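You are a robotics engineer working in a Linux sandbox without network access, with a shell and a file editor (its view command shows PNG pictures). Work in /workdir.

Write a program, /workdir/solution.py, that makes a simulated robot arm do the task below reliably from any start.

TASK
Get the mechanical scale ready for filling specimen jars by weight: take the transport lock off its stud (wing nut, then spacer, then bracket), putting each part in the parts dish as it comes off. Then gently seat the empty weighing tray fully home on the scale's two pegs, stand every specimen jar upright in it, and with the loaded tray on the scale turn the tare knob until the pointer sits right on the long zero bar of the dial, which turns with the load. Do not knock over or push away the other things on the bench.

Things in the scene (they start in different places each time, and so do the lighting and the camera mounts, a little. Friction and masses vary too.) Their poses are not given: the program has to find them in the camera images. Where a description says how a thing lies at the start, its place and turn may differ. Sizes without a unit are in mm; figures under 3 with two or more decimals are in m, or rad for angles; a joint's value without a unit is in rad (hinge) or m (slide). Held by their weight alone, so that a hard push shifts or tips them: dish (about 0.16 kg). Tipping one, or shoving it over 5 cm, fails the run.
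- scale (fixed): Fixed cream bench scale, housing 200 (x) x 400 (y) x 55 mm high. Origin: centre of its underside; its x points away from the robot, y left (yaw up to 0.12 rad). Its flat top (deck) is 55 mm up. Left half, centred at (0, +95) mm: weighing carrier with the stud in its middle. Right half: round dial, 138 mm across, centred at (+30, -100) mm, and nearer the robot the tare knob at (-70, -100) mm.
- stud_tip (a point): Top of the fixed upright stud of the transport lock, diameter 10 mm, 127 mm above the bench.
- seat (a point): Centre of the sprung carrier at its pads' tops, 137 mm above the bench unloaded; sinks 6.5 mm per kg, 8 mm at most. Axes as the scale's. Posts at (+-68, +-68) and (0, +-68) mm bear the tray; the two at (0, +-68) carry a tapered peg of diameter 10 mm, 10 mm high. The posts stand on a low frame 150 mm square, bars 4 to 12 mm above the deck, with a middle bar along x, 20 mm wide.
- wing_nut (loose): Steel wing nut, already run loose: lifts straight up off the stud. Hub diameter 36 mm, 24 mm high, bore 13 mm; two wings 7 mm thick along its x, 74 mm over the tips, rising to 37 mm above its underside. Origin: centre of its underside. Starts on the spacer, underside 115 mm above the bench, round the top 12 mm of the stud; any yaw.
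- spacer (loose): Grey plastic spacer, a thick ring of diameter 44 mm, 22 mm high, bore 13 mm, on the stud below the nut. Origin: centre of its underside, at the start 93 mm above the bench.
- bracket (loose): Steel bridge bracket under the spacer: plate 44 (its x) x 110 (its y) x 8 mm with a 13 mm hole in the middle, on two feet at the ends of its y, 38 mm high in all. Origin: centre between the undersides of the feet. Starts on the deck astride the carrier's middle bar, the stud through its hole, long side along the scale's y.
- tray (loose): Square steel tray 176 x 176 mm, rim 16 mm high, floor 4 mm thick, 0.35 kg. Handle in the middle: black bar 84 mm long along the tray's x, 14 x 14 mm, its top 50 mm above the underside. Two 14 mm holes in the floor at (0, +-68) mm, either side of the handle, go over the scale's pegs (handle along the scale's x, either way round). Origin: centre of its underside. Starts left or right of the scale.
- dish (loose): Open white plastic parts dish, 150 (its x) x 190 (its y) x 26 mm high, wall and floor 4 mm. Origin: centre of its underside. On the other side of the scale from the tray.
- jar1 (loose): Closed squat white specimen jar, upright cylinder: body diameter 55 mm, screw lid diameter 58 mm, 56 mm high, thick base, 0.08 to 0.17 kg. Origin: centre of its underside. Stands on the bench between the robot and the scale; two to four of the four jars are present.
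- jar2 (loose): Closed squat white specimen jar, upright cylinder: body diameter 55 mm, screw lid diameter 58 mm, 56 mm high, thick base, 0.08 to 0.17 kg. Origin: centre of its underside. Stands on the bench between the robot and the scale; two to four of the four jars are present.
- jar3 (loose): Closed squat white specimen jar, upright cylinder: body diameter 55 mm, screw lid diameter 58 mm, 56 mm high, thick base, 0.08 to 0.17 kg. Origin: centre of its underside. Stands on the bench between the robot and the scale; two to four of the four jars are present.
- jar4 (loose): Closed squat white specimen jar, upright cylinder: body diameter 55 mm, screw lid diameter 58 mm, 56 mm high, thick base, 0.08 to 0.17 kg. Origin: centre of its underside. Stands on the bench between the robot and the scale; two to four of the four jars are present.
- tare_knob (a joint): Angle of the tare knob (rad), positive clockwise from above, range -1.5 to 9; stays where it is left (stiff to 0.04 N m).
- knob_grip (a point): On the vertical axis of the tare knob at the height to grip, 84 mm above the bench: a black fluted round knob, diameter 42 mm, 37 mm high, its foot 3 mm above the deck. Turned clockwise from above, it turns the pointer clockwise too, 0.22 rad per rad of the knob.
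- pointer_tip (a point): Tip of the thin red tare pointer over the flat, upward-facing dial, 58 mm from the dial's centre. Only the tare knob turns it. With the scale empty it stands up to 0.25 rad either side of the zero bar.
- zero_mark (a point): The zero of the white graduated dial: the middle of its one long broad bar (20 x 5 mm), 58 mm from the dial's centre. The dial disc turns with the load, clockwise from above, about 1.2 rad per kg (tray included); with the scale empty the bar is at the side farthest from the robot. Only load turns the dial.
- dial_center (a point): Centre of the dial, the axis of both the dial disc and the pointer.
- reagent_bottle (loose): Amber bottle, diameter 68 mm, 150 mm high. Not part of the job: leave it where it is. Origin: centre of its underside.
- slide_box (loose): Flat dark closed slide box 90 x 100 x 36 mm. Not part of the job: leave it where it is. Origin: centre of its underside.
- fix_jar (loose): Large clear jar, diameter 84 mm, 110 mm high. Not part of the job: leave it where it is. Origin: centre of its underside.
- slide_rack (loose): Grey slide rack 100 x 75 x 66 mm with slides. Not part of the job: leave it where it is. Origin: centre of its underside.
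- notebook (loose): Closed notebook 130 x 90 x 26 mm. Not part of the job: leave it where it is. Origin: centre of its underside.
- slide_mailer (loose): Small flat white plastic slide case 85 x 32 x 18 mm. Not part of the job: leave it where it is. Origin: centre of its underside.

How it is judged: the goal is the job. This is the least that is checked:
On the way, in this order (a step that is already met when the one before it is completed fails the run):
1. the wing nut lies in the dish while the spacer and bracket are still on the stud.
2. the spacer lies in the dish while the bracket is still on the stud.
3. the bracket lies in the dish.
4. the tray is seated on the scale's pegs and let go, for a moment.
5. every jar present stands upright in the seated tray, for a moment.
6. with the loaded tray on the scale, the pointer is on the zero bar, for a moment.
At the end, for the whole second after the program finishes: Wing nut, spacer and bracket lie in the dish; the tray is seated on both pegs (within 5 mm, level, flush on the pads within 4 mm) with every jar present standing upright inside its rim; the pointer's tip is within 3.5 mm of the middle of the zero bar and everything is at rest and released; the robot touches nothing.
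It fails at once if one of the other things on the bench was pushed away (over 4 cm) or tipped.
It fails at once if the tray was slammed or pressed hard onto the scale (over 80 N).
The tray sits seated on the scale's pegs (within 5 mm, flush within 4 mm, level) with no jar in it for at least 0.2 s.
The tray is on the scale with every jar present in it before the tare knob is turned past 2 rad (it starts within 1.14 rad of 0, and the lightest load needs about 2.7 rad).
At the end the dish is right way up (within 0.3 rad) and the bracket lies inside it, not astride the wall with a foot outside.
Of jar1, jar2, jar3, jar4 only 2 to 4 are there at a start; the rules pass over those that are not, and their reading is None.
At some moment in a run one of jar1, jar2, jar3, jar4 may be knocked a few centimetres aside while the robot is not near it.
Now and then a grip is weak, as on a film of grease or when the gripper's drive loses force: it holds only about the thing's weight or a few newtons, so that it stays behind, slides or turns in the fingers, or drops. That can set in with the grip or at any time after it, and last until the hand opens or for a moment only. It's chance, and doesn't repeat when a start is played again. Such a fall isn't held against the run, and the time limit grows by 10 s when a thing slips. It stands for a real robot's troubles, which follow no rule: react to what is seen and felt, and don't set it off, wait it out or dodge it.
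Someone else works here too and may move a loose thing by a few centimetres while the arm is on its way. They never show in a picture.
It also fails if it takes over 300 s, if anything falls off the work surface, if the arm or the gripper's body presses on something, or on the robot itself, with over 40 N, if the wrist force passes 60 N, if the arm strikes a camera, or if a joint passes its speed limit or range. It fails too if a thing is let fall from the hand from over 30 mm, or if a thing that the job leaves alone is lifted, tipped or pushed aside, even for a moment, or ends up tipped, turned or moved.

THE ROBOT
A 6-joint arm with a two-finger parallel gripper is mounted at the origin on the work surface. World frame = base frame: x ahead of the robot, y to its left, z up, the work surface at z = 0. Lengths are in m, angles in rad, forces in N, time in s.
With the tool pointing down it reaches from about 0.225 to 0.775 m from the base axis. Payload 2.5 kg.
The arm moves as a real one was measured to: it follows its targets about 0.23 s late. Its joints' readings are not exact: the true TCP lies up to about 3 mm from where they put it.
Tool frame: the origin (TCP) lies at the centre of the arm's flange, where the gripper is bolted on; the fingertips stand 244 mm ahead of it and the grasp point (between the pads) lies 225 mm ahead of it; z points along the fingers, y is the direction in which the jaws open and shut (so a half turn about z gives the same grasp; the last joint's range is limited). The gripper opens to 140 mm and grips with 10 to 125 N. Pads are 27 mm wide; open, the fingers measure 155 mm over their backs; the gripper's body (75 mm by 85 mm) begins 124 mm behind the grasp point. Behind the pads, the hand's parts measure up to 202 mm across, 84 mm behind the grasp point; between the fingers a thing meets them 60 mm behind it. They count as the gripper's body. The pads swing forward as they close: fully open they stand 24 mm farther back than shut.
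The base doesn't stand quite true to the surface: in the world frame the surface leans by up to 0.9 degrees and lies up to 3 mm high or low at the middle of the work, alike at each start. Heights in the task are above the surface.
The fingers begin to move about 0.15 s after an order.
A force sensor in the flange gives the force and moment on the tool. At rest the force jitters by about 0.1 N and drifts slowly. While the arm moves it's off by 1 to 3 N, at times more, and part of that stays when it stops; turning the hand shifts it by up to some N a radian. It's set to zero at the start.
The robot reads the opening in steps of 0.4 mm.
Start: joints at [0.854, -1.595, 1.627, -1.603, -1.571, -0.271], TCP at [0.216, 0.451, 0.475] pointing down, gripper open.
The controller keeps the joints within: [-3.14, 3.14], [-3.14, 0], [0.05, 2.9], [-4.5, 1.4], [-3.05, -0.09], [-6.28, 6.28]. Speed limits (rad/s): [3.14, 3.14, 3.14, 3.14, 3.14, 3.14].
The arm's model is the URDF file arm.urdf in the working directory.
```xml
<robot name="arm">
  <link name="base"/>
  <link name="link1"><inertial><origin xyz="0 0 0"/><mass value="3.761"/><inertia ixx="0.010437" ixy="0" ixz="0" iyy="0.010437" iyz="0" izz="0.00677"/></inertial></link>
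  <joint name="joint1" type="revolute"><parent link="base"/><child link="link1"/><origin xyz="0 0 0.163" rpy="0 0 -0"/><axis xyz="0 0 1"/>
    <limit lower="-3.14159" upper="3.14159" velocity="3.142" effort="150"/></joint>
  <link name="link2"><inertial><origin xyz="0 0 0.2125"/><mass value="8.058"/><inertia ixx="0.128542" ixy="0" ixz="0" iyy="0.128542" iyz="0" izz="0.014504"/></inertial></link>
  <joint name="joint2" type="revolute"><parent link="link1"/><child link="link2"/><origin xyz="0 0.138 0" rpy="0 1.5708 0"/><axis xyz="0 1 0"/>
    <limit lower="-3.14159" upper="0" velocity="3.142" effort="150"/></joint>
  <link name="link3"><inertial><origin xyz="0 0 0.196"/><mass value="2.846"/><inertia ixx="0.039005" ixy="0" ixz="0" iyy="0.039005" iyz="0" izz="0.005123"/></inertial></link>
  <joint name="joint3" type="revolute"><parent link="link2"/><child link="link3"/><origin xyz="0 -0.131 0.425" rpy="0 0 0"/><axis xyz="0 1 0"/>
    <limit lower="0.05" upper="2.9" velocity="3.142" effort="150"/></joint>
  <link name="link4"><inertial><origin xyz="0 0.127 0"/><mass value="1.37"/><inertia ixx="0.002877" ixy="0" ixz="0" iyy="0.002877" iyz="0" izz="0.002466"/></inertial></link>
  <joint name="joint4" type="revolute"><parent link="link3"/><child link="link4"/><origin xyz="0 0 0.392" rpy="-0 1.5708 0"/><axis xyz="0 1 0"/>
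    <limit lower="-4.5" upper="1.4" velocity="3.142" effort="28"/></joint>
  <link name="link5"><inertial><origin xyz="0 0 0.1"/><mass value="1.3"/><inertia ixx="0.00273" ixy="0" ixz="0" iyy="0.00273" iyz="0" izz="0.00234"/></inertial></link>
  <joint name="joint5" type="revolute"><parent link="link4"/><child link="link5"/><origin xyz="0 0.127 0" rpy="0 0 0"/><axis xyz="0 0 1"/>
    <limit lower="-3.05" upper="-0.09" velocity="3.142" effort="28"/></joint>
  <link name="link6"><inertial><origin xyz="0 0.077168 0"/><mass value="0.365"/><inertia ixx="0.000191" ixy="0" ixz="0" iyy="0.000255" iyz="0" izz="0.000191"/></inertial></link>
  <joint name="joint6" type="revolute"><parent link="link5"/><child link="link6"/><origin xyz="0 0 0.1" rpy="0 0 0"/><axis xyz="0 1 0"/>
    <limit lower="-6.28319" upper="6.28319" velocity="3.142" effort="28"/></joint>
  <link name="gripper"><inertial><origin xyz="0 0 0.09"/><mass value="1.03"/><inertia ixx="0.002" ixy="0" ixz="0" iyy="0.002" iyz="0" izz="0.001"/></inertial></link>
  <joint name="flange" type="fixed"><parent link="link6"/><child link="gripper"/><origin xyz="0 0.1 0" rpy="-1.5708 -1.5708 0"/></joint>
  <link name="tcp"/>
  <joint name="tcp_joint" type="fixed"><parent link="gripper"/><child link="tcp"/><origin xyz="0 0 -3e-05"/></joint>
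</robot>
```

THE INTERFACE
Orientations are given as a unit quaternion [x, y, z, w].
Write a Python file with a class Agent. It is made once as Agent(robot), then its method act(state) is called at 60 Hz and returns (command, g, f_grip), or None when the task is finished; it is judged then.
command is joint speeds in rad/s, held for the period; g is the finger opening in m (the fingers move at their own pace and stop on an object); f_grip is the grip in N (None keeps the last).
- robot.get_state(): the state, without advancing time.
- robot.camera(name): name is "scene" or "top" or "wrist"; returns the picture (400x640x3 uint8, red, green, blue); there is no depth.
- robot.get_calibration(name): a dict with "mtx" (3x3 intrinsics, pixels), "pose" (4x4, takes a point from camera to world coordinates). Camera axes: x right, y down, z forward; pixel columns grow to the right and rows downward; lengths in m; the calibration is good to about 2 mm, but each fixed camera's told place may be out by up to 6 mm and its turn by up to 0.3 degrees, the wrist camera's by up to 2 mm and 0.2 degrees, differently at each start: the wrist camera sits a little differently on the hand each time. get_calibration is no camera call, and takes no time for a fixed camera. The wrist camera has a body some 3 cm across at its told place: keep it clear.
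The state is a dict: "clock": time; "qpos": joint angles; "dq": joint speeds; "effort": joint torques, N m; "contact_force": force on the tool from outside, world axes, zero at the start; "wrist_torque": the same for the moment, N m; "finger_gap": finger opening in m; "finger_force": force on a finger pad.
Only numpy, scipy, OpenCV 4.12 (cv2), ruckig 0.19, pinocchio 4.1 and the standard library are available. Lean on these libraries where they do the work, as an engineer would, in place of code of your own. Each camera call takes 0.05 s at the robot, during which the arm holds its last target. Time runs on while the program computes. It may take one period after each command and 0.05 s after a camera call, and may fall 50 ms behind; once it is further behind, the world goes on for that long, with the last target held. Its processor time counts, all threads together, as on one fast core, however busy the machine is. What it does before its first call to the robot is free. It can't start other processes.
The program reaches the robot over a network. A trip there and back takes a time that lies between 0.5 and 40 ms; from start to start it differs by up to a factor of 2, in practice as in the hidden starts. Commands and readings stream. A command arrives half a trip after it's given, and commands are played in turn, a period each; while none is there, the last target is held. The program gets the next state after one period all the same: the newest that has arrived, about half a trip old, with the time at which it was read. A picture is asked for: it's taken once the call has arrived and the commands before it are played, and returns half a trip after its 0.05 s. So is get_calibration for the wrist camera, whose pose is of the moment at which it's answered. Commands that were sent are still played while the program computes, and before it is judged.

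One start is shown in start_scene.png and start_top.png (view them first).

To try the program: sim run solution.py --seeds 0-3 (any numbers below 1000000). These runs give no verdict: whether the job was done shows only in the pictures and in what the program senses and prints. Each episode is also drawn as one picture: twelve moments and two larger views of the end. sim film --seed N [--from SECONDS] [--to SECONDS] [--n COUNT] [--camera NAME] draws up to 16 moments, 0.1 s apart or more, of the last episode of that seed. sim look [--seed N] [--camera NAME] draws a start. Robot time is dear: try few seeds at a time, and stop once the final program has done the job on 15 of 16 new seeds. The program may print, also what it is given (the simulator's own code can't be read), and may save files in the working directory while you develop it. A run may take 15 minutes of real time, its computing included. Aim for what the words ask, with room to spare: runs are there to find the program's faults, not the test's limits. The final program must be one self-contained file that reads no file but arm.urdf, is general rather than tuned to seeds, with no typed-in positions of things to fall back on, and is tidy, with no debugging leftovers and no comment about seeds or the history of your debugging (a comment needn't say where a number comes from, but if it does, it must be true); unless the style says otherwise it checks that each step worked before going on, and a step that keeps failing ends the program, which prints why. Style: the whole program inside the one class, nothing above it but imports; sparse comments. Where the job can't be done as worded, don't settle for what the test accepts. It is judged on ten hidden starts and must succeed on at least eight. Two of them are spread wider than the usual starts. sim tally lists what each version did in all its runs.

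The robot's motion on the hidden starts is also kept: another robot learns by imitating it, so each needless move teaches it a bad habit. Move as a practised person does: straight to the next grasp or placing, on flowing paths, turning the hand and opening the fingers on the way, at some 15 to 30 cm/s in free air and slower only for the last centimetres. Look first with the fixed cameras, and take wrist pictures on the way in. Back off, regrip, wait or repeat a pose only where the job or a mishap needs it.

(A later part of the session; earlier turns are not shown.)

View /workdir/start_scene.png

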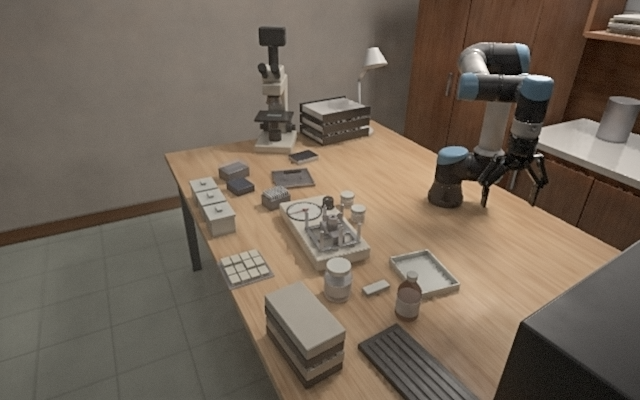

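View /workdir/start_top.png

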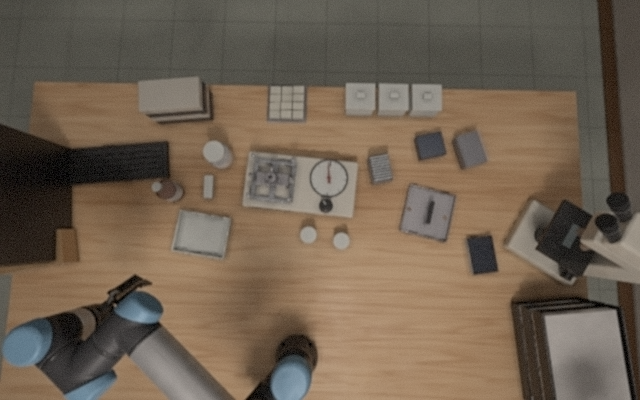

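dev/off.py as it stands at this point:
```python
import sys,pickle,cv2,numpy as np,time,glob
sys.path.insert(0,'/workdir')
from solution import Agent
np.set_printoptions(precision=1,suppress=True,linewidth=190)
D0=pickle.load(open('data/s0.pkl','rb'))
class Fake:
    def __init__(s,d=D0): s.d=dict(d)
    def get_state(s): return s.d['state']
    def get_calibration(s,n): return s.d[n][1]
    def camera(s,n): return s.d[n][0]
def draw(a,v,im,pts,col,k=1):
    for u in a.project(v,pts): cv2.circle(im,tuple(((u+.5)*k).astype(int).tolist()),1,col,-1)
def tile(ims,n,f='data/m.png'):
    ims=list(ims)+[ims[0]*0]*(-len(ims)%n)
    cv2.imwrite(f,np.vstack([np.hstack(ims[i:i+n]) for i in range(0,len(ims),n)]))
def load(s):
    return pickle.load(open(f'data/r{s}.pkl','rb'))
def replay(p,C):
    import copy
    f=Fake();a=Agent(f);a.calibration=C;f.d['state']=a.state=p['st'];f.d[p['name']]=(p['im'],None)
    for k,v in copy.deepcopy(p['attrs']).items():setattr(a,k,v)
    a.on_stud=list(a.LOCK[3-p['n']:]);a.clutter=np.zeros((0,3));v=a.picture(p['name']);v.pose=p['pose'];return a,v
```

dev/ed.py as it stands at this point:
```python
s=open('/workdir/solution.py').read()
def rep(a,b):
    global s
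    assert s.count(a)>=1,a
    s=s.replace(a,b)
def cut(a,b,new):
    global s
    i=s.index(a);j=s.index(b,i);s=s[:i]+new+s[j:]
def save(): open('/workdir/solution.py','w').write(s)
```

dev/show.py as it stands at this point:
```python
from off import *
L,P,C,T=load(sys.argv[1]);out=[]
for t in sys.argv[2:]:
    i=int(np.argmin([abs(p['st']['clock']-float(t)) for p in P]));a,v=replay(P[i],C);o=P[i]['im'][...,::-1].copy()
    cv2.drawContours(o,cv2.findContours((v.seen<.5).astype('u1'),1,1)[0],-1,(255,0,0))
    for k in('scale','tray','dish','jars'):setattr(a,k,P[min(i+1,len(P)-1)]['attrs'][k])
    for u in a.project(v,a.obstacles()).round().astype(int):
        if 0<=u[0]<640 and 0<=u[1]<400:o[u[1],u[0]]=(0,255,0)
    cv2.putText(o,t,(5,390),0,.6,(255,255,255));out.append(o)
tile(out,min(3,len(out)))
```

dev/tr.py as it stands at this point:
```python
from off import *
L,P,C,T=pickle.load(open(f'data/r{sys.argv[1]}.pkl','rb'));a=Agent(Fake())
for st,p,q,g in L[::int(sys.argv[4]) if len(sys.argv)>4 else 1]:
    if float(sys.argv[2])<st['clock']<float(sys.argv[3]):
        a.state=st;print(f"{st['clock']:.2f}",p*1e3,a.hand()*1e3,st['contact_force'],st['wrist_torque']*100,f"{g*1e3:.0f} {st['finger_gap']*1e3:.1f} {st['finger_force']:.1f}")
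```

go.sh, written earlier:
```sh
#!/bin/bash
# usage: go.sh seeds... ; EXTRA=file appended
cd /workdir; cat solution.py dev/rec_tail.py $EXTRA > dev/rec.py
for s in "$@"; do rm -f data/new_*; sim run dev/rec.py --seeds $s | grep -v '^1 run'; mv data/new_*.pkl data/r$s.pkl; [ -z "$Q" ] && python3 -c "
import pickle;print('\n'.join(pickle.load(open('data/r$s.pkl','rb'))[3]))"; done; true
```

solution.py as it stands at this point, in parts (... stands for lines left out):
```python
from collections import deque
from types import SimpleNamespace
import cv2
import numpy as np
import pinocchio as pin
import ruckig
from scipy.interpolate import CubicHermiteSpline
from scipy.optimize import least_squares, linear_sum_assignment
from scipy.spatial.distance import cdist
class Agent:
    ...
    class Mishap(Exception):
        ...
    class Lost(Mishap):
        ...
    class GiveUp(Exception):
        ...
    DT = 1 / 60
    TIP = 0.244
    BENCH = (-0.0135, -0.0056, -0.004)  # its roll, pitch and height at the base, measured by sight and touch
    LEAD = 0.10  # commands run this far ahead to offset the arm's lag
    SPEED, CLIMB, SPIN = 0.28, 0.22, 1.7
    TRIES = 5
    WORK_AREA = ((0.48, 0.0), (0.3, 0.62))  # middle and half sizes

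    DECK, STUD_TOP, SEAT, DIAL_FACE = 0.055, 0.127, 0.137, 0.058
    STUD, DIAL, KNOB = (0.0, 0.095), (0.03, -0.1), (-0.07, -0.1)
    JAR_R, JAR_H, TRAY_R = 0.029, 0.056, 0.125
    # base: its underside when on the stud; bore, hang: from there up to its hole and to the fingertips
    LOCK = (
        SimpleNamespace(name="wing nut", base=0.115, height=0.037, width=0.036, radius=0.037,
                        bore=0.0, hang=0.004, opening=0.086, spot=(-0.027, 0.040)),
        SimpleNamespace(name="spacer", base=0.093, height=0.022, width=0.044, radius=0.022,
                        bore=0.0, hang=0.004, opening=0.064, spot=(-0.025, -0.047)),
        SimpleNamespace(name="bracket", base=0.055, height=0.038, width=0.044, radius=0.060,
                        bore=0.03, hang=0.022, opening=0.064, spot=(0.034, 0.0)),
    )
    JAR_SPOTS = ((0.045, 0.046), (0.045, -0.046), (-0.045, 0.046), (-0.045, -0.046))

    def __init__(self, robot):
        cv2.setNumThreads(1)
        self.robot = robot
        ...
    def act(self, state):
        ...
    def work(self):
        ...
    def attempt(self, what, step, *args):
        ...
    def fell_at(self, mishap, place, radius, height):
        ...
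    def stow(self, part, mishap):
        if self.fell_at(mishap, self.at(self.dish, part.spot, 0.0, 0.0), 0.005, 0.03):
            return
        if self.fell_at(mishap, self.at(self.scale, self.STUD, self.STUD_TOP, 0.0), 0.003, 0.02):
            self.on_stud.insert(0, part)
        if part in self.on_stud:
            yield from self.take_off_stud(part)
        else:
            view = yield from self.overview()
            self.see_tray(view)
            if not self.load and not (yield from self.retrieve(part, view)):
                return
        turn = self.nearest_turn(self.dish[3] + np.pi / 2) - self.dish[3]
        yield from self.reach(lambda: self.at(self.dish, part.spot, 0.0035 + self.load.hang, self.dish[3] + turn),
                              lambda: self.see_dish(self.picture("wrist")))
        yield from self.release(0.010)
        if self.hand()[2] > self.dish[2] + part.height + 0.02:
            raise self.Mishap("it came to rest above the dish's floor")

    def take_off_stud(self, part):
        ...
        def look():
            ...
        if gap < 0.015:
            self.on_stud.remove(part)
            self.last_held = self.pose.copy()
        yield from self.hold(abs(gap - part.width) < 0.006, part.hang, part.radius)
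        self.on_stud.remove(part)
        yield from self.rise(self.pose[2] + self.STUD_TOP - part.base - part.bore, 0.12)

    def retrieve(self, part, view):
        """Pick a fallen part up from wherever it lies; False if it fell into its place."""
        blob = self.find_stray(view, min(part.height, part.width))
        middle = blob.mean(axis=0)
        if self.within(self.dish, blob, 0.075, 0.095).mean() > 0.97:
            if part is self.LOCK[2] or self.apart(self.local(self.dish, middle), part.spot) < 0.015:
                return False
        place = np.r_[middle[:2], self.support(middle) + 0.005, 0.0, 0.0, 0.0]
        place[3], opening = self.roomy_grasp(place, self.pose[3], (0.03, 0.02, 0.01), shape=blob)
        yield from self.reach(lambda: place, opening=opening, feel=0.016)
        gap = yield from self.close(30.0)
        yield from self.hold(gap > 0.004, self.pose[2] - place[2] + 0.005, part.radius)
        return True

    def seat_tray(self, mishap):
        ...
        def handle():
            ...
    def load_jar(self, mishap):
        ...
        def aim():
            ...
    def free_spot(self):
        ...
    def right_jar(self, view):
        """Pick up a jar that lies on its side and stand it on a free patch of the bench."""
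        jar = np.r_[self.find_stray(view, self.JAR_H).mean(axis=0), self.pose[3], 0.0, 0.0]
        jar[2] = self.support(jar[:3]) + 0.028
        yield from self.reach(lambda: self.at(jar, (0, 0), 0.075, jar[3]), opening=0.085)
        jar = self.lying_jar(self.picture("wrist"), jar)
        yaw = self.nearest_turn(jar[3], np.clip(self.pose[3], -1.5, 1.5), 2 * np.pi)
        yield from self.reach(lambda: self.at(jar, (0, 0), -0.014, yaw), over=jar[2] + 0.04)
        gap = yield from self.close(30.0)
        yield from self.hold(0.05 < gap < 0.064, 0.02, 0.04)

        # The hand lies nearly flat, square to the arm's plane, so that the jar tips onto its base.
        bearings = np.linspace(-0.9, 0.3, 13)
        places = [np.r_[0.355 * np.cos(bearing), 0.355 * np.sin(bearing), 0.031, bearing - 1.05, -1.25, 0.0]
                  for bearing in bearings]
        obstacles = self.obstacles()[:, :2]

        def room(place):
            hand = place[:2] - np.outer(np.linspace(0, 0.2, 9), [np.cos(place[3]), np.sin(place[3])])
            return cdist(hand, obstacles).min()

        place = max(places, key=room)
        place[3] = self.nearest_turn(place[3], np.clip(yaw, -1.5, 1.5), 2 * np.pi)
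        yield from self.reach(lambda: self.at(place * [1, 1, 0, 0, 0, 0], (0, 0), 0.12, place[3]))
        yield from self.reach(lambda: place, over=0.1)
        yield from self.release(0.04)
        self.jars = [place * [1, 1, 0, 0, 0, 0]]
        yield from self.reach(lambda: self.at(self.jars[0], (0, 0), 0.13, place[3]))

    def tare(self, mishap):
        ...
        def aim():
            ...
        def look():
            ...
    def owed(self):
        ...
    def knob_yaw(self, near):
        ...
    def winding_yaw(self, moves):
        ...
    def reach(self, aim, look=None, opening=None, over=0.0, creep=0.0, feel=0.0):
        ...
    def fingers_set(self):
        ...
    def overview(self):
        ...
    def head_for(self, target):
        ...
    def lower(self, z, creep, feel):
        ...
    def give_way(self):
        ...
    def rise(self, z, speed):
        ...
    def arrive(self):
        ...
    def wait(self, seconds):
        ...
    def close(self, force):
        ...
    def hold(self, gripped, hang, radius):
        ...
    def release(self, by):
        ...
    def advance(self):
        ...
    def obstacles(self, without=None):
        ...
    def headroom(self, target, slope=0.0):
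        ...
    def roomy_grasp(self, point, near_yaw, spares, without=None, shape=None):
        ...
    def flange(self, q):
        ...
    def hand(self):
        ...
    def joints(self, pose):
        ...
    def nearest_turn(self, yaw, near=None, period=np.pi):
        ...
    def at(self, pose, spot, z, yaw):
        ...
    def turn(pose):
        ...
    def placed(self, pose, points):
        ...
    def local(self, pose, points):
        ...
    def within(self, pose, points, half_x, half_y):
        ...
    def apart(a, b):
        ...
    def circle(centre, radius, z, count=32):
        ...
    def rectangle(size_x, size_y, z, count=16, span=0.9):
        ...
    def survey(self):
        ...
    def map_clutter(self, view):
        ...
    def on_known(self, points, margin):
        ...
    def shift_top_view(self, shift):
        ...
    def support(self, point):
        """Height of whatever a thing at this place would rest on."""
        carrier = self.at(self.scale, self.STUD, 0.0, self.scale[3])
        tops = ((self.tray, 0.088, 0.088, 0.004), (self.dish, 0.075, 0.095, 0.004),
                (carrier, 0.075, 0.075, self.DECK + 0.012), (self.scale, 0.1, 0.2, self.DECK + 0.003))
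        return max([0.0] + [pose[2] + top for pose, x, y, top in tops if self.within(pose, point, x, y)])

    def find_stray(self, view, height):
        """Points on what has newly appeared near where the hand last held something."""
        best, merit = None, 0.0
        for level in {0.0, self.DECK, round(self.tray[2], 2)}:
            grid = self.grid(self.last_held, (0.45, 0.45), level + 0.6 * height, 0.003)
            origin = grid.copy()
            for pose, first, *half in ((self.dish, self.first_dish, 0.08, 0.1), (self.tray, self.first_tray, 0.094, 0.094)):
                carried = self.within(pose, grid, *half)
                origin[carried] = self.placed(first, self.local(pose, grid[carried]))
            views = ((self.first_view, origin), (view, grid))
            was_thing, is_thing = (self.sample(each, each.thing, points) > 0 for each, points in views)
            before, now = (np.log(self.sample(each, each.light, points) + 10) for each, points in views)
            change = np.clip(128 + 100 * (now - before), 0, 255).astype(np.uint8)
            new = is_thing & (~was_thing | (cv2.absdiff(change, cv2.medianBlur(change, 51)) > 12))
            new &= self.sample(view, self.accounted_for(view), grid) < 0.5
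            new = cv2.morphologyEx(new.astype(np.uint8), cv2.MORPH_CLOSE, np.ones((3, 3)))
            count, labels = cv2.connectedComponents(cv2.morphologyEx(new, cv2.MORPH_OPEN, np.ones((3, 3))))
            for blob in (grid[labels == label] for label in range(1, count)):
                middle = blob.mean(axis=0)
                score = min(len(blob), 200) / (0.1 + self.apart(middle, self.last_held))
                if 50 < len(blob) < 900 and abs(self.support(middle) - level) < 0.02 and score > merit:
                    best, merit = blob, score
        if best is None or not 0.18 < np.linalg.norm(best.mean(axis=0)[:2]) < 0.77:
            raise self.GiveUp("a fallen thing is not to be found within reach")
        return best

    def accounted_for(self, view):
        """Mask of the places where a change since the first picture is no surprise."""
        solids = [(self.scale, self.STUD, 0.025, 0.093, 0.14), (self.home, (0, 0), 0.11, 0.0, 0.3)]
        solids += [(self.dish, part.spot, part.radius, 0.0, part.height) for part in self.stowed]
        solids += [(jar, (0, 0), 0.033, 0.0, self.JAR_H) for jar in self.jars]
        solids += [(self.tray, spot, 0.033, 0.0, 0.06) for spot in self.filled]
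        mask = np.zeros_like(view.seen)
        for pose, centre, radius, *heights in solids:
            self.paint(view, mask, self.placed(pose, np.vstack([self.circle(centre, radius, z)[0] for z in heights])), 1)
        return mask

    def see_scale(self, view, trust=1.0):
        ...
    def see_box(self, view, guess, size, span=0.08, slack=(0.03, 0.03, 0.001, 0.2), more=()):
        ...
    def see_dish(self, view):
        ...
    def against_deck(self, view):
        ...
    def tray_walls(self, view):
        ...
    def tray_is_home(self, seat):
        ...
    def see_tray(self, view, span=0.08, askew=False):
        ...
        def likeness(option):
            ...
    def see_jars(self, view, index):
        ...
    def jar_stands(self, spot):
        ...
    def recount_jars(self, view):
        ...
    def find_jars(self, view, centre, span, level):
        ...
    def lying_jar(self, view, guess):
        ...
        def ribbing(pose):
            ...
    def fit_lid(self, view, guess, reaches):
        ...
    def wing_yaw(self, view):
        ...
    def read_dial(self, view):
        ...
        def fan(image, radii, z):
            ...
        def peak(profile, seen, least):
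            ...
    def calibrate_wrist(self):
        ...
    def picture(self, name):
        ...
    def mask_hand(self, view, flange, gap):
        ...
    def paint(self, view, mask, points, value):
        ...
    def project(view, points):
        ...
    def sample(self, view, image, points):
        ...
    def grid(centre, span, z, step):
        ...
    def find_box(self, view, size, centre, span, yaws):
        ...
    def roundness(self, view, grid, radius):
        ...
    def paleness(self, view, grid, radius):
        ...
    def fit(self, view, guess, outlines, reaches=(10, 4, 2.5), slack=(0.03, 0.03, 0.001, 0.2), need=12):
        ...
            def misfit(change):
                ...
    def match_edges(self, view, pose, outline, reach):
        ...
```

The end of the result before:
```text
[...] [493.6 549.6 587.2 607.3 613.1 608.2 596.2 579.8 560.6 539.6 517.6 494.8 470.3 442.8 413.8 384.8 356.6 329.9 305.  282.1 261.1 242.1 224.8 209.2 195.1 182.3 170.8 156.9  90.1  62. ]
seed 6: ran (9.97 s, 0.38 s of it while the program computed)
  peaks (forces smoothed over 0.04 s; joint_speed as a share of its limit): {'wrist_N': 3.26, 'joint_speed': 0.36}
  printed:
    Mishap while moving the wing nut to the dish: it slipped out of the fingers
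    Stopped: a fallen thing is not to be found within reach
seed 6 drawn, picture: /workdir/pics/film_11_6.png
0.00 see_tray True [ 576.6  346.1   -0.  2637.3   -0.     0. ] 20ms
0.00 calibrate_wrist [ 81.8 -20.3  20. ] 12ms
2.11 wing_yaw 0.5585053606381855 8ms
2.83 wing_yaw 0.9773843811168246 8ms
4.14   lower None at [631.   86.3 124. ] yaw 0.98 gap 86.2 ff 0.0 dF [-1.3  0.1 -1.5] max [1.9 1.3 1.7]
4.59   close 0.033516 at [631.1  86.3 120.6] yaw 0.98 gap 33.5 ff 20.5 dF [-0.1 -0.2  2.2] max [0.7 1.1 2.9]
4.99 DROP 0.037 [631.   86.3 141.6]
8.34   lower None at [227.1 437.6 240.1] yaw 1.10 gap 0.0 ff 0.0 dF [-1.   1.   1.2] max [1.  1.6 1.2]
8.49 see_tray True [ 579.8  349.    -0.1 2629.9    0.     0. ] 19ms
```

```bash
cd /workdir; cp data/r6.pkl data/r9006.pkl; cat > dev/t_st.py <<'E'
from off import *
L,P,C,T=load(sys.argv[1]);out=[]
for p in P[1:]:
  if p['name']=='top':
    a,v=replay(p,C);_,v0=replay(P[0],C);v0.pose=v.pose;g=a.grid(a.last_held,(.2,.2),.077,.001)
    A,B=(a.sample(x,x.rgb,g) for x in (v0,v));d=128+200*np.log((B+10)/(A+10))
    out+=[np.clip(x,0,255).astype('u1')[::-1,::-1,::-1] for x in (A,B,d)]
tile(out,3)
E
python3 dev/t_st.py 6
```

View /workdir/data/m.png

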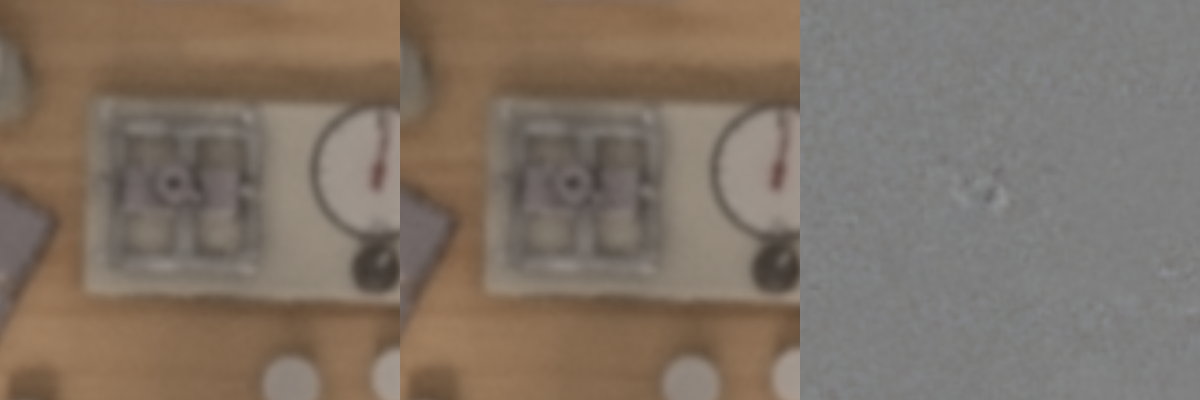

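```bash
cd /workdir; python3 -c "
import pickle,cv2,numpy as np
L,P,C,T=pickle.load(open('data/r6.pkl','rb'));print(P[-1]['attrs']['last_held'])
cv2.imwrite('data/m.png',np.vstack([cv2.resize(p['im'][80:300,130:520,::-1],None,fx=3,fy=3,interpolation=2) for p in (P[0],P[-1])]))"; sim film --seed 6 --from 5.1 --to 6.2 --n 12 --camera wrist
```

View /workdir/data/m.png

```text
[0.62393917 0.07106081 0.18163503 1.01509056 0.         0.        ]
picture: /workdir/pics/part_1_6.png
```

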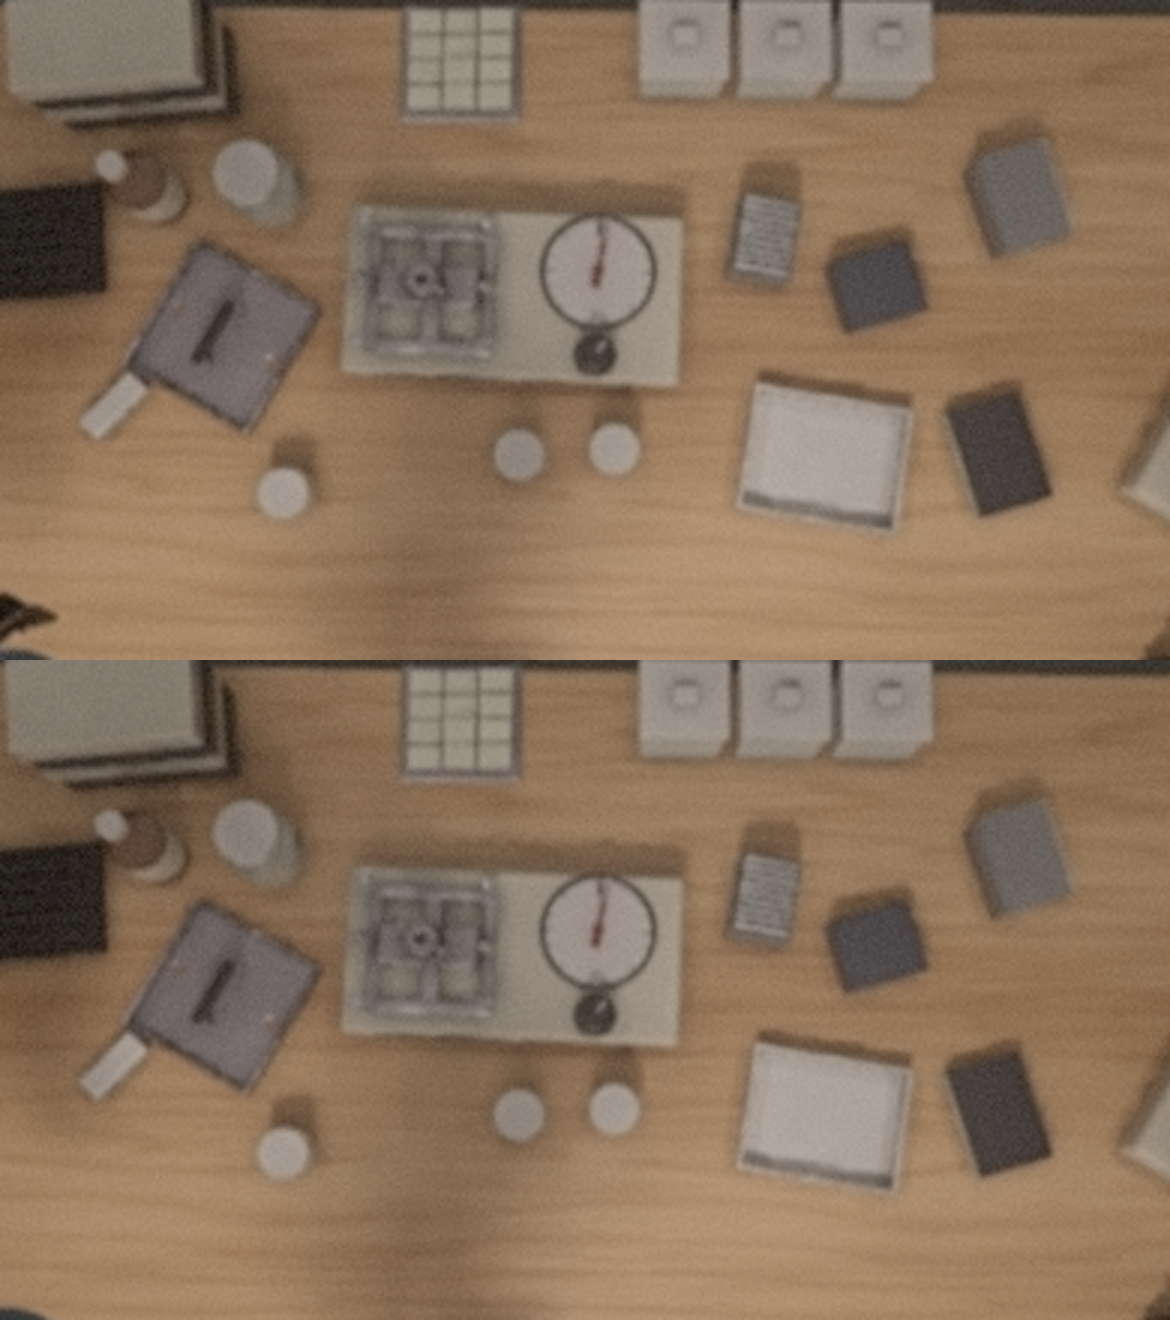

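```bash
cd /workdir/dev; python3 - <<'E'
from ed import *
cut("        if self.fell_at(mishap, self.at(self.scale, self.STUD, self.STUD_TOP","        turn = self.nearest",'''        stud = self.at(self.scale, self.STUD, self.STUD_TOP, 0.0)
        if self.fell_at(mishap, stud, 0.003, 0.02):
            self.on_stud.insert(0, part)
        elif self.load:
            yield from self.overview()
        elif part not in self.on_stud:
            view = yield from self.overview()
            self.see_tray(view)
            blob = self.find_stray(view, min(part.height, part.width), part.area)
            if blob is None and self.apart(self.last_held, stud) < 0.05:
                self.on_stud.insert(0, part)
            elif blob is None:
                raise self.GiveUp(f"the {part.name} is not to be found within reach")
            elif self.in_place(part, blob):
                return
            else:
                yield from self.retrieve(part, blob)
        if part in self.on_stud:
            yield from self.take_off_stud(part)
''')
cut("    def retrieve","        place = np.r_[middle",'''    def in_place(self, part, blob):
        near_spot = self.apart(self.local(self.dish, blob.mean(axis=0)), part.spot) < 0.02
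        return self.within(self.dish, blob, 0.075, 0.095).mean() > 0.97 and (near_spot or part is self.LOCK[2])

    def retrieve(self, part, blob):
        middle = blob.mean(axis=0)
''')
rep("radius=0.037,\n","radius=0.037, area=0.002,\n");rep("radius=0.022,\n","radius=0.022, area=0.0015,\n");rep("radius=0.060,\n","radius=0.060, area=0.0045,\n")
rep("def find_stray(self, view, height):","def find_stray(self, view, height, area):")
rep('''Points on what has newly appeared near where the hand last held something.''','''Points on a patch of about this area that has newly appeared within reach, or None.''')
cut("                score = min(len(blob), 200)","    def accounted_for",'''                likeness = np.exp(-abs(np.log(len(blob) * 0.003 ** 2 / area)))
                score = likeness ** 2 / (0.2 + self.apart(middle, self.last_held))
                if (likeness > 0.3 and score > merit and abs(self.support(middle) - level) < 0.02
                        and 0.18 < np.linalg.norm(middle[:2]) < 0.77):
                    best, merit = blob, score
        return best

''')
rep('''        solids += [(jar, (0, 0), 0.033''','''        solids += [(self.scale, np.add(self.STUD, (0, y)), 0.026, 0.07, 0.093)
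                   for y in (-0.035, 0.035) if len(self.stowed) == 2]
        solids += [(jar, (0, 0), 0.033''')
rep('''        jar = np.r_[self.find_stray(view, self.JAR_H).mean''','''        blob = self.find_stray(view, self.JAR_H, 2 * self.JAR_R * self.JAR_H)
        if blob is None:
            raise self.Mishap("a jar is not to be found within reach")
        jar = np.r_[blob.mean''')
save()
E
EXTRA="dev/inj.py dev/d1.py" ./go.sh 6 | grep -v 'see_scale\|see_dish\|rise\|read_dial'
```

```text
seed 6: ran (75.24 s, 0.82 s of it while the program computed)
  peaks (forces smoothed over 0.04 s; joint_speed as a share of its limit): {'wrist_N': 45.4, 'joint_speed': 0.38}; upsets: ['jar2 knocked at 21.8 s']
  printed:
    Mishap while moving the wing nut to the dish: it slipped out of the fingers
    Mishap while moving the spacer to the dish: it slipped out of the fingers
    Mishap while loading a jar: it slipped out of the fingers
    Mishap while loading a jar: it slipped out of the fingers
    Mishap while loading a jar: it does not stand in the tray
    Mishap while loading a jar: the fingers closed to 54 mm
    Mishap while loading a jar: the fingers closed to 54 mm
    Stopped: loading a jar failed 5 times
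seed 6 drawn, picture: /workdir/pics/film_12_6.png
0.00 see_tray True [ 576.6  346.1   -0.  2637.3   -0.     0. ] 19ms
0.00 calibrate_wrist [ 81.8 -20.4  20. ] 17ms
2.12 wing_yaw 0.5585053606381855 12ms
2.83 wing_yaw 0.9773843811168246 12ms
4.15   lower None at [631.1  86.2 123.7] yaw 0.98 gap 86.2 ff 0.0 dF [-0.8  0.5 -1. ] max [1.9 1.4 1.6]
4.60   close 0.033516 at [631.2  86.2 120.2] yaw 0.98 gap 33.5 ff 20.6 dF [-0.  -0.2  2.6] max [1.8 1.3 2.9]
5.00 DROP 0.037 [631.2  86.2 141.3]
8.35   lower None at [227.1 437.5 240.1] yaw 1.10 gap 0.0 ff 0.0 dF [-1.2  1.   1.6] max [1.2 1.  1.6]
8.50 see_tray True [ 580.5  348.4   -0.1 2631.3    0.     0. ] 20ms
8.50 find_stray None [ 580.5  348.4   -0.1 2631.3    0.     0. ] 44ms
10.45 wing_yaw 0.4886921905584123 12ms
11.18 wing_yaw 0.9773843811168246 15ms
12.55   lower None at [631.3  86.4 123.9] yaw 0.98 gap 86.2 ff 0.0 dF [-1.4  0.6 -0.2] max [2.3 1.2 1.3]
13.00   close 0.033516 at [631.4  86.4 120.4] yaw 0.98 gap 33.5 ff 20.4 dF [-0.2  0.4  1.4] max [1.5 0.8 2.2]
16.52   lower None at [ 416.1 -344.     9.1] yaw 1.43 gap 33.5 ff 20.2 dF [-0.1  0.2 -0.5] max [1.4 1.2 1.9]
19.88   lower None at [630.7  85.9 101.9] yaw 1.55 gap 63.8 ff 0.0 dF [ 1.2 -0.1 -1.1] max [1.2 1.1 1.4]
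20.19   close 0.041496 at [630.9  86.   98.4] yaw 1.55 gap 41.5 ff 20.6 dF [-0.9  0.7  2.9] max [ 4.2  0.7 18.2]
20.56 DROP 0.022 [630.7  85.9 114. ]
24.16   lower None at [227.4 437.4 240. ] yaw 1.53 gap 0.0 ff 0.0 dF [-0.2 -0.6  0.4] max [0.4 0.7 0.6]
24.31 see_tray True [ 579.7  349.3   -0.1 2632.9    0.     0. ] 16ms
24.31 find_stray None [ 579.7  349.3   -0.1 2632.9    0.     0. ] 44ms
27.48   lower None at [630.7  86.  102.4] yaw 1.55 gap 63.8 ff 0.0 dF [ 0.3 -0.1 -1.5] max [2.1 1.7 1.9]
27.79   close 0.041496 at [630.9  86.   98.5] yaw 1.55 gap 41.5 ff 20.7 dF [-0.9  0.3  3.7] max [ 5.9  1.2 18.6]
31.93   lower None at [ 405.1 -427.6    9.6] yaw 1.42 gap 41.5 ff 20.3 dF [-0.4  0.8  0.3] max [1.4 1.8 1.3]
35.62   lower None at [630.5  85.8  82.2] yaw 1.55 gap 63.8 ff 0.0 dF [ 0.6 -0.3 -0. ] max [0.8 1.3 2.8]
35.93   close 0.043092 at [630.6  85.8  78.3] yaw 1.55 gap 43.1 ff 20.8 dF [-0.8  0.3  4.2] max [ 5.   0.8 15.7]
39.26 DROP 0.06 [ 471.  -391.2   78.7]
39.73   lower None at [ 472.3 -392.4   38.3] yaw 1.42 gap 37.9 ff 27.4 dF [-6.1 10.5 46.7] max [ 8.5 11.3 51.4]
42.76 see_tray True [ 579.3  348.5    0.4 2644.8    0.     0. ] 20ms
43.26 see_tray True [ 579.5  349.     1.8 2645.4    0.     0. ] 20ms
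43.98   lower None at [579.5 349.   27.9] yaw 2.65 gap 49.9 ff 0.0 dF [ 0.3 -1.1 -1.3] max [1.8 1.2 2.8]
44.36   close 0.01197 at [579.6 349.1  24.2] yaw 2.65 gap 12.0 ff 51.7 dF [-1.  -0.6  4.7] max [4.3 1.8 7. ]
46.48 DROP 0.125 [626.5  95.9 201.5]
46.94   lower None at [630.5  86.  173.8] yaw 3.12 gap 10.4 ff 50.9 dF [-0.5  1.2  9.2] max [ 1.4  1.6 10.2]
47.12 tray_is_home True [630.1  85.4 129.5 -22.2   0.    0. ] 25ms
48.03 see_jars True [ 447.8 -131.8   -0. ] [439.2 -20.5  -0. ] [404.6 316.3   0. ] 8ms
48.83 see_jars True [ 446.9 -131.     0.1] [437.9 -19.9   0.1] [404.6 316.3   0. ] 12ms
49.55   lower None at [438.  -20.   32.3] yaw 3.12 gap 82.2 ff 0.0 dF [ 0.2 -0.8  0.3] max [1.5 1.  1.6]
49.88   close 0.057057 at [438.1 -20.   28.5] yaw 3.12 gap 57.1 ff 19.6 dF [-2.2  0.9  7.4] max [ 3.7  1.1 12. ]
50.93 DROP 0.029 [443.2 -16.1 194.8]
54.27   lower None at [220.4 445.2 243. ] yaw 3.30 gap 0.0 ff 0.0 dF [-0.3  1.5 -0.1] max [1.2 2.1 2.3]
55.18 see_jars False [ 446.3 -130.2    0. ] [404.7 316.2   0. ] [363.9  46.1  -0. ] 8ms
55.60 see_jars True [ 446.3 -130.2    0. ] [405.8 318.7   0.1] [363.9  46.1  -0. ] 6ms
56.40   lower None at [405.8 318.7  32.4] yaw 3.30 gap 82.2 ff 0.0 dF [1.1 0.5 0.7] max [2.3 1.5 1.5]
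56.73   close 0.057057 at [406.  318.8  28.5] yaw 3.30 gap 57.1 ff 20.0 dF [-1.6 -0.7  5.2] max [ 3.1  0.9 10.1]
57.77 see_jars True [ 446.3 -130.2    0. ] [363.9  46.1  -0. ] [405.9 318.6  -0. ] 8ms
57.90 see_jars True [ 446.3 -130.2    0. ] [363.9  46.1  -0. ] [405.8 318.6   0. ] 8ms
58.62   lower None at [405.8 318.6  31.9] yaw 3.30 gap 82.2 ff 0.0 dF [-0.1  0.5 -1.5] max [1.2 1.3 2.4]
58.96   close 0.057057 at [405.9 318.8  28.4] yaw 3.30 gap 57.1 ff 20.0 dF [-2.1 -0.5  5.6] max [ 3.1  1.  11.2]
61.02 DROP 0.029 [669.5 137.  245.3]
61.58   lower None at [677.2 131.1 187.8] yaw 3.92 gap 6.4 ff 13.5 dF [-5.7  4.1 37.2] max [10.3  4.9 47.8]
61.79 jar_stands False None 5ms
64.14   lower None at [229.4 440.3 240. ] yaw 3.30 gap 19.6 ff 0.0 dF [-0.2  1.8  1.1] max [1.1 2.1 1.1]
65.75 see_jars True [ 446.2 -130.3   -0. ] [366.3  49.7  -0.1] 8ms
66.18 see_jars False [ 446.2 -130.3   -0. ] [366.3  49.7  -0.1] 4ms
66.41 see_jars True [ 446.2 -130.3   -0. ] [363.2  46.3  -0.2] 8ms
67.28   lower None at [363.2  46.4  31.7] yaw 3.30 gap 82.2 ff 0.0 dF [-0.1  0.3  0.3] max [0.8 1.3 2. ]
67.62   close 0.053864999999999996 at [363.4  46.3  28.1] yaw 3.30 gap 53.9 ff 19.6 dF [-2.4  1.4  6.7] max [2.4 7.8 7.6]
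69.99   lower None at [223.5 433.1 240.3] yaw 3.30 gap 73.8 ff 0.0 dF [-0.3 -0.2  1.5] max [0.6 1.4 1.5]
71.60 see_jars True [ 446.  -130.4   -0. ] [365.4  45.5  -0.1] 8ms
72.06 see_jars False [ 446.  -130.4   -0. ] [365.4  45.5  -0.1] 8ms
72.28 see_jars True [ 446.  -130.4   -0. ] [364.   44.8  -0.1] 8ms
73.09   lower None at [364.1  44.8  31.9] yaw 3.30 gap 82.2 ff 0.0 dF [0.  0.9 0.1] max [1.1 1.3 2.2]
73.44   close 0.053864999999999996 at [364.3  44.8  28.2] yaw 3.30 gap 53.9 ff 19.8 dF [-2.2  0.6  7.3] max [2.2 5.4 7.9]
73.83   arrive None at [364.   44.8  27.8] yaw 3.30 gap 73.8 ff 0.0 dF [ 2.2 -0.5 -7.5] max [2.4 0.8 7.7]
```

```bash
cd /workdir; python3 dev/show.py 6 54.42 61.79 64.29 65.75 66.18 66.41; python3 dev/tr.py 6 39.4 39.8 2;python3 dev/tr.py 6 61.1 61.7 2
```

View /workdir/data/m.png

```text
39.42 [ 470.6 -391.    40.2 1423.3    0.     0. ] [ 470.6 -391.2   53.8] [-2.4  0.4 -0.9] [ 4.9  8.4 -4.1] 0 45.1 0.0
39.46 [ 470.6 -391.    38.3 1423.3    0.     0. ] [ 470.7 -391.1   50.3] [-1.1  1.2  0.5] [ 1.8  4.3 -2. ] 0 47.9 0.0
39.49 [ 470.6 -391.    36.6 1423.3    0.     0. ] [ 470.7 -391.1   47.2] [-1.5  0.4  0.7] [ 0.9  5.6 -4.9] 0 47.9 0.0
39.52 [ 470.6 -391.    35.2 1423.3    0.     0. ] [ 470.6 -391.1   44.3] [0.9 0.4 1. ] [  5.8 -65.2  -3.7] 0 48.3 0.7
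39.56 [ 470.6 -391.    34.  1423.3    0.     0. ] [ 470.7 -391.1   42. ] [-1.9  0.6 -0.4] [ 2.9  8.3 -3.2] 0 48.3 0.0
39.59 [ 470.6 -391.    33.  1423.3    0.     0. ] [ 470.6 -391.1   39.9] [-1.8  0.5 -0.2] [ 1.1  6.7 -4.9] 0 45.9 0.0
39.62 [ 470.6 -391.    38.3 1423.3    0.     0. ] [ 471.1 -391.2   38.3] [ 7.5  3.7 39.5] [ 192.6 -250.4   11.9] 0 38.3 22.9
39.66 [ 470.6 -391.    38.3 1423.3    0.     0. ] [ 471.9 -391.8   38.2] [-7.7 11.6 45.7] [352.6 122.3   4.6] 0 37.9 29.2
39.69 [ 470.6 -391.    38.3 1423.3    0.     0. ] [ 472.2 -392.2   38.1] [-7.6 11.7 51.3] [359.6 138.6   3.4] 0 37.9 31.2
39.73 [ 470.6 -391.    38.3 1423.3    0.     0. ] [ 472.3 -392.4   38.3] [-6.2 10.  42.6] [301.9 106.    1.5] 48 37.9 27.4
39.76 [ 470.6 -391.    38.3 1423.3    0.     0. ] [ 472.2 -392.3   38.4] [-4.4  7.1 33.7] [202.7  34.   -0.6] 48 37.9 23.6
39.79 [ 470.6 -391.    38.3 1423.3    0.     0. ] [ 472.2 -392.2   38.6] [-2.   4.6 26. ] [120.9 -31.2  -1.1] 48 37.9 20.4
61.12 [ 676.   130.4  220.2 3916.5    0.     0. ] [674.  132.6 237.8] [-3.7 -7.1  0.1] [-24.5   7.9  19. ] 0 56.7 20.3
61.16 [ 676.   130.4  214.5 3916.5    0.     0. ] [674.7 131.9 234.1] [-4.4 -7.  -0.3] [-23.   11.5  19.1] 0 56.7 20.3
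61.19 [ 676.   130.4  209.  3916.5    0.     0. ] [675.3 131.5 230. ] [-5.2 -7.4  1.3] [-20.6  14.4  20.8] 0 59.1 0.0
61.23 [ 676.   130.4  203.7 3916.5    0.     0. ] [675.6 131.2 225.3] [-5.  -7.9  1.2] [-18.6  15.6  20.4] 0 61.4 0.0
61.26 [ 676.   130.4  198.8 3916.5    0.     0. ] [675.9 131.  220.2] [-5.6 -6.8  0.7] [-16.2  14.9  19.9] 0 61.4 0.0
61.29 [ 676.   130.4  194.5 3916.5    0.     0. ] [676.1 130.8 215.1] [-5.6 -6.4  1.1] [-16.9  15.5  20.4] 0 61.8 0.0
61.33 [ 676.   130.4  190.7 3916.5    0.     0. ] [676.2 130.7 210. ] [-5.4 -7.1  1.3] [-17.2  15.7  19.7] 0 61.8 0.0
61.36 [ 676.   130.4  187.4 3916.5    0.     0. ] [676.2 130.7 205.2] [-5.7 -7.  -0.6] [-18.6  16.5  21.3] 0 59.5 0.0
61.39 [ 676.   130.4  184.5 3916.5    0.     0. ] [676.2 130.6 200.6] [-5.3 -7.5 -1. ] [-18.9  15.3  20.3] 0 51.9 0.0
61.42 [ 676.   130.4  182.1 3916.5    0.     0. ] [676.2 130.5 196.5] [-5.1 -6.7  0.8] [-15.1  15.8  19.9] 0 43.5 0.0
61.46 [ 676.   130.4  180.1 3916.5    0.     0. ] [676.2 130.5 192.7] [-5.4 -6.8  0.4] [-18.4  16.3  20.6] 0 35.1 0.0
61.49 [ 676.   130.4  191.1 3916.5    0.     0. ] [676.6 130.3 189.7] [-1.6 -9.9  9.1] [-105.8  -75.7   20.5] 0 26.7 3.7
61.52 [ 676.   130.4  191.1 3916.5    0.     0. ] [676.9 130.3 187.4] [-7.9 -4.2 41.5] [153.3 264.   18.5] 0 19.2 21.7
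61.56 [ 676.   130.4  191.1 3916.5    0.     0. ] [677.1 130.9 187.4] [-11.   -2.7  36.1] [160.9 264.4  16.8] 0 11.2 16.5
61.59 [ 676.   130.4  191.1 3916.5    0.     0. ] [677.1 131.1 187.8] [-7.6 -3.  21.6] [ 92.1 106.8  17.3] 19 2.4 10.5
61.62 [ 676.   130.4  191.1 3916.5    0.     0. ] [676.9 131.1 188.1] [-6.5 -3.  14.5] [101.2  77.5  18.7] 19 0.4 7.1
61.66 [ 676.   130.4  191.1 3916.5    0.     0. ] [676.6 131.  188.2] [-3.7 -5.9  6.5] [ 30.7 -13.4  20.2] 19 0.0 3.2
61.69 [ 676.   130.4  191.1 3916.5    0.     0. ] [676.5 130.8 188.5] [-3.8 -5.1  6. ] [ 31.6 -16.2  19.8] 19 0.0 2.9
```

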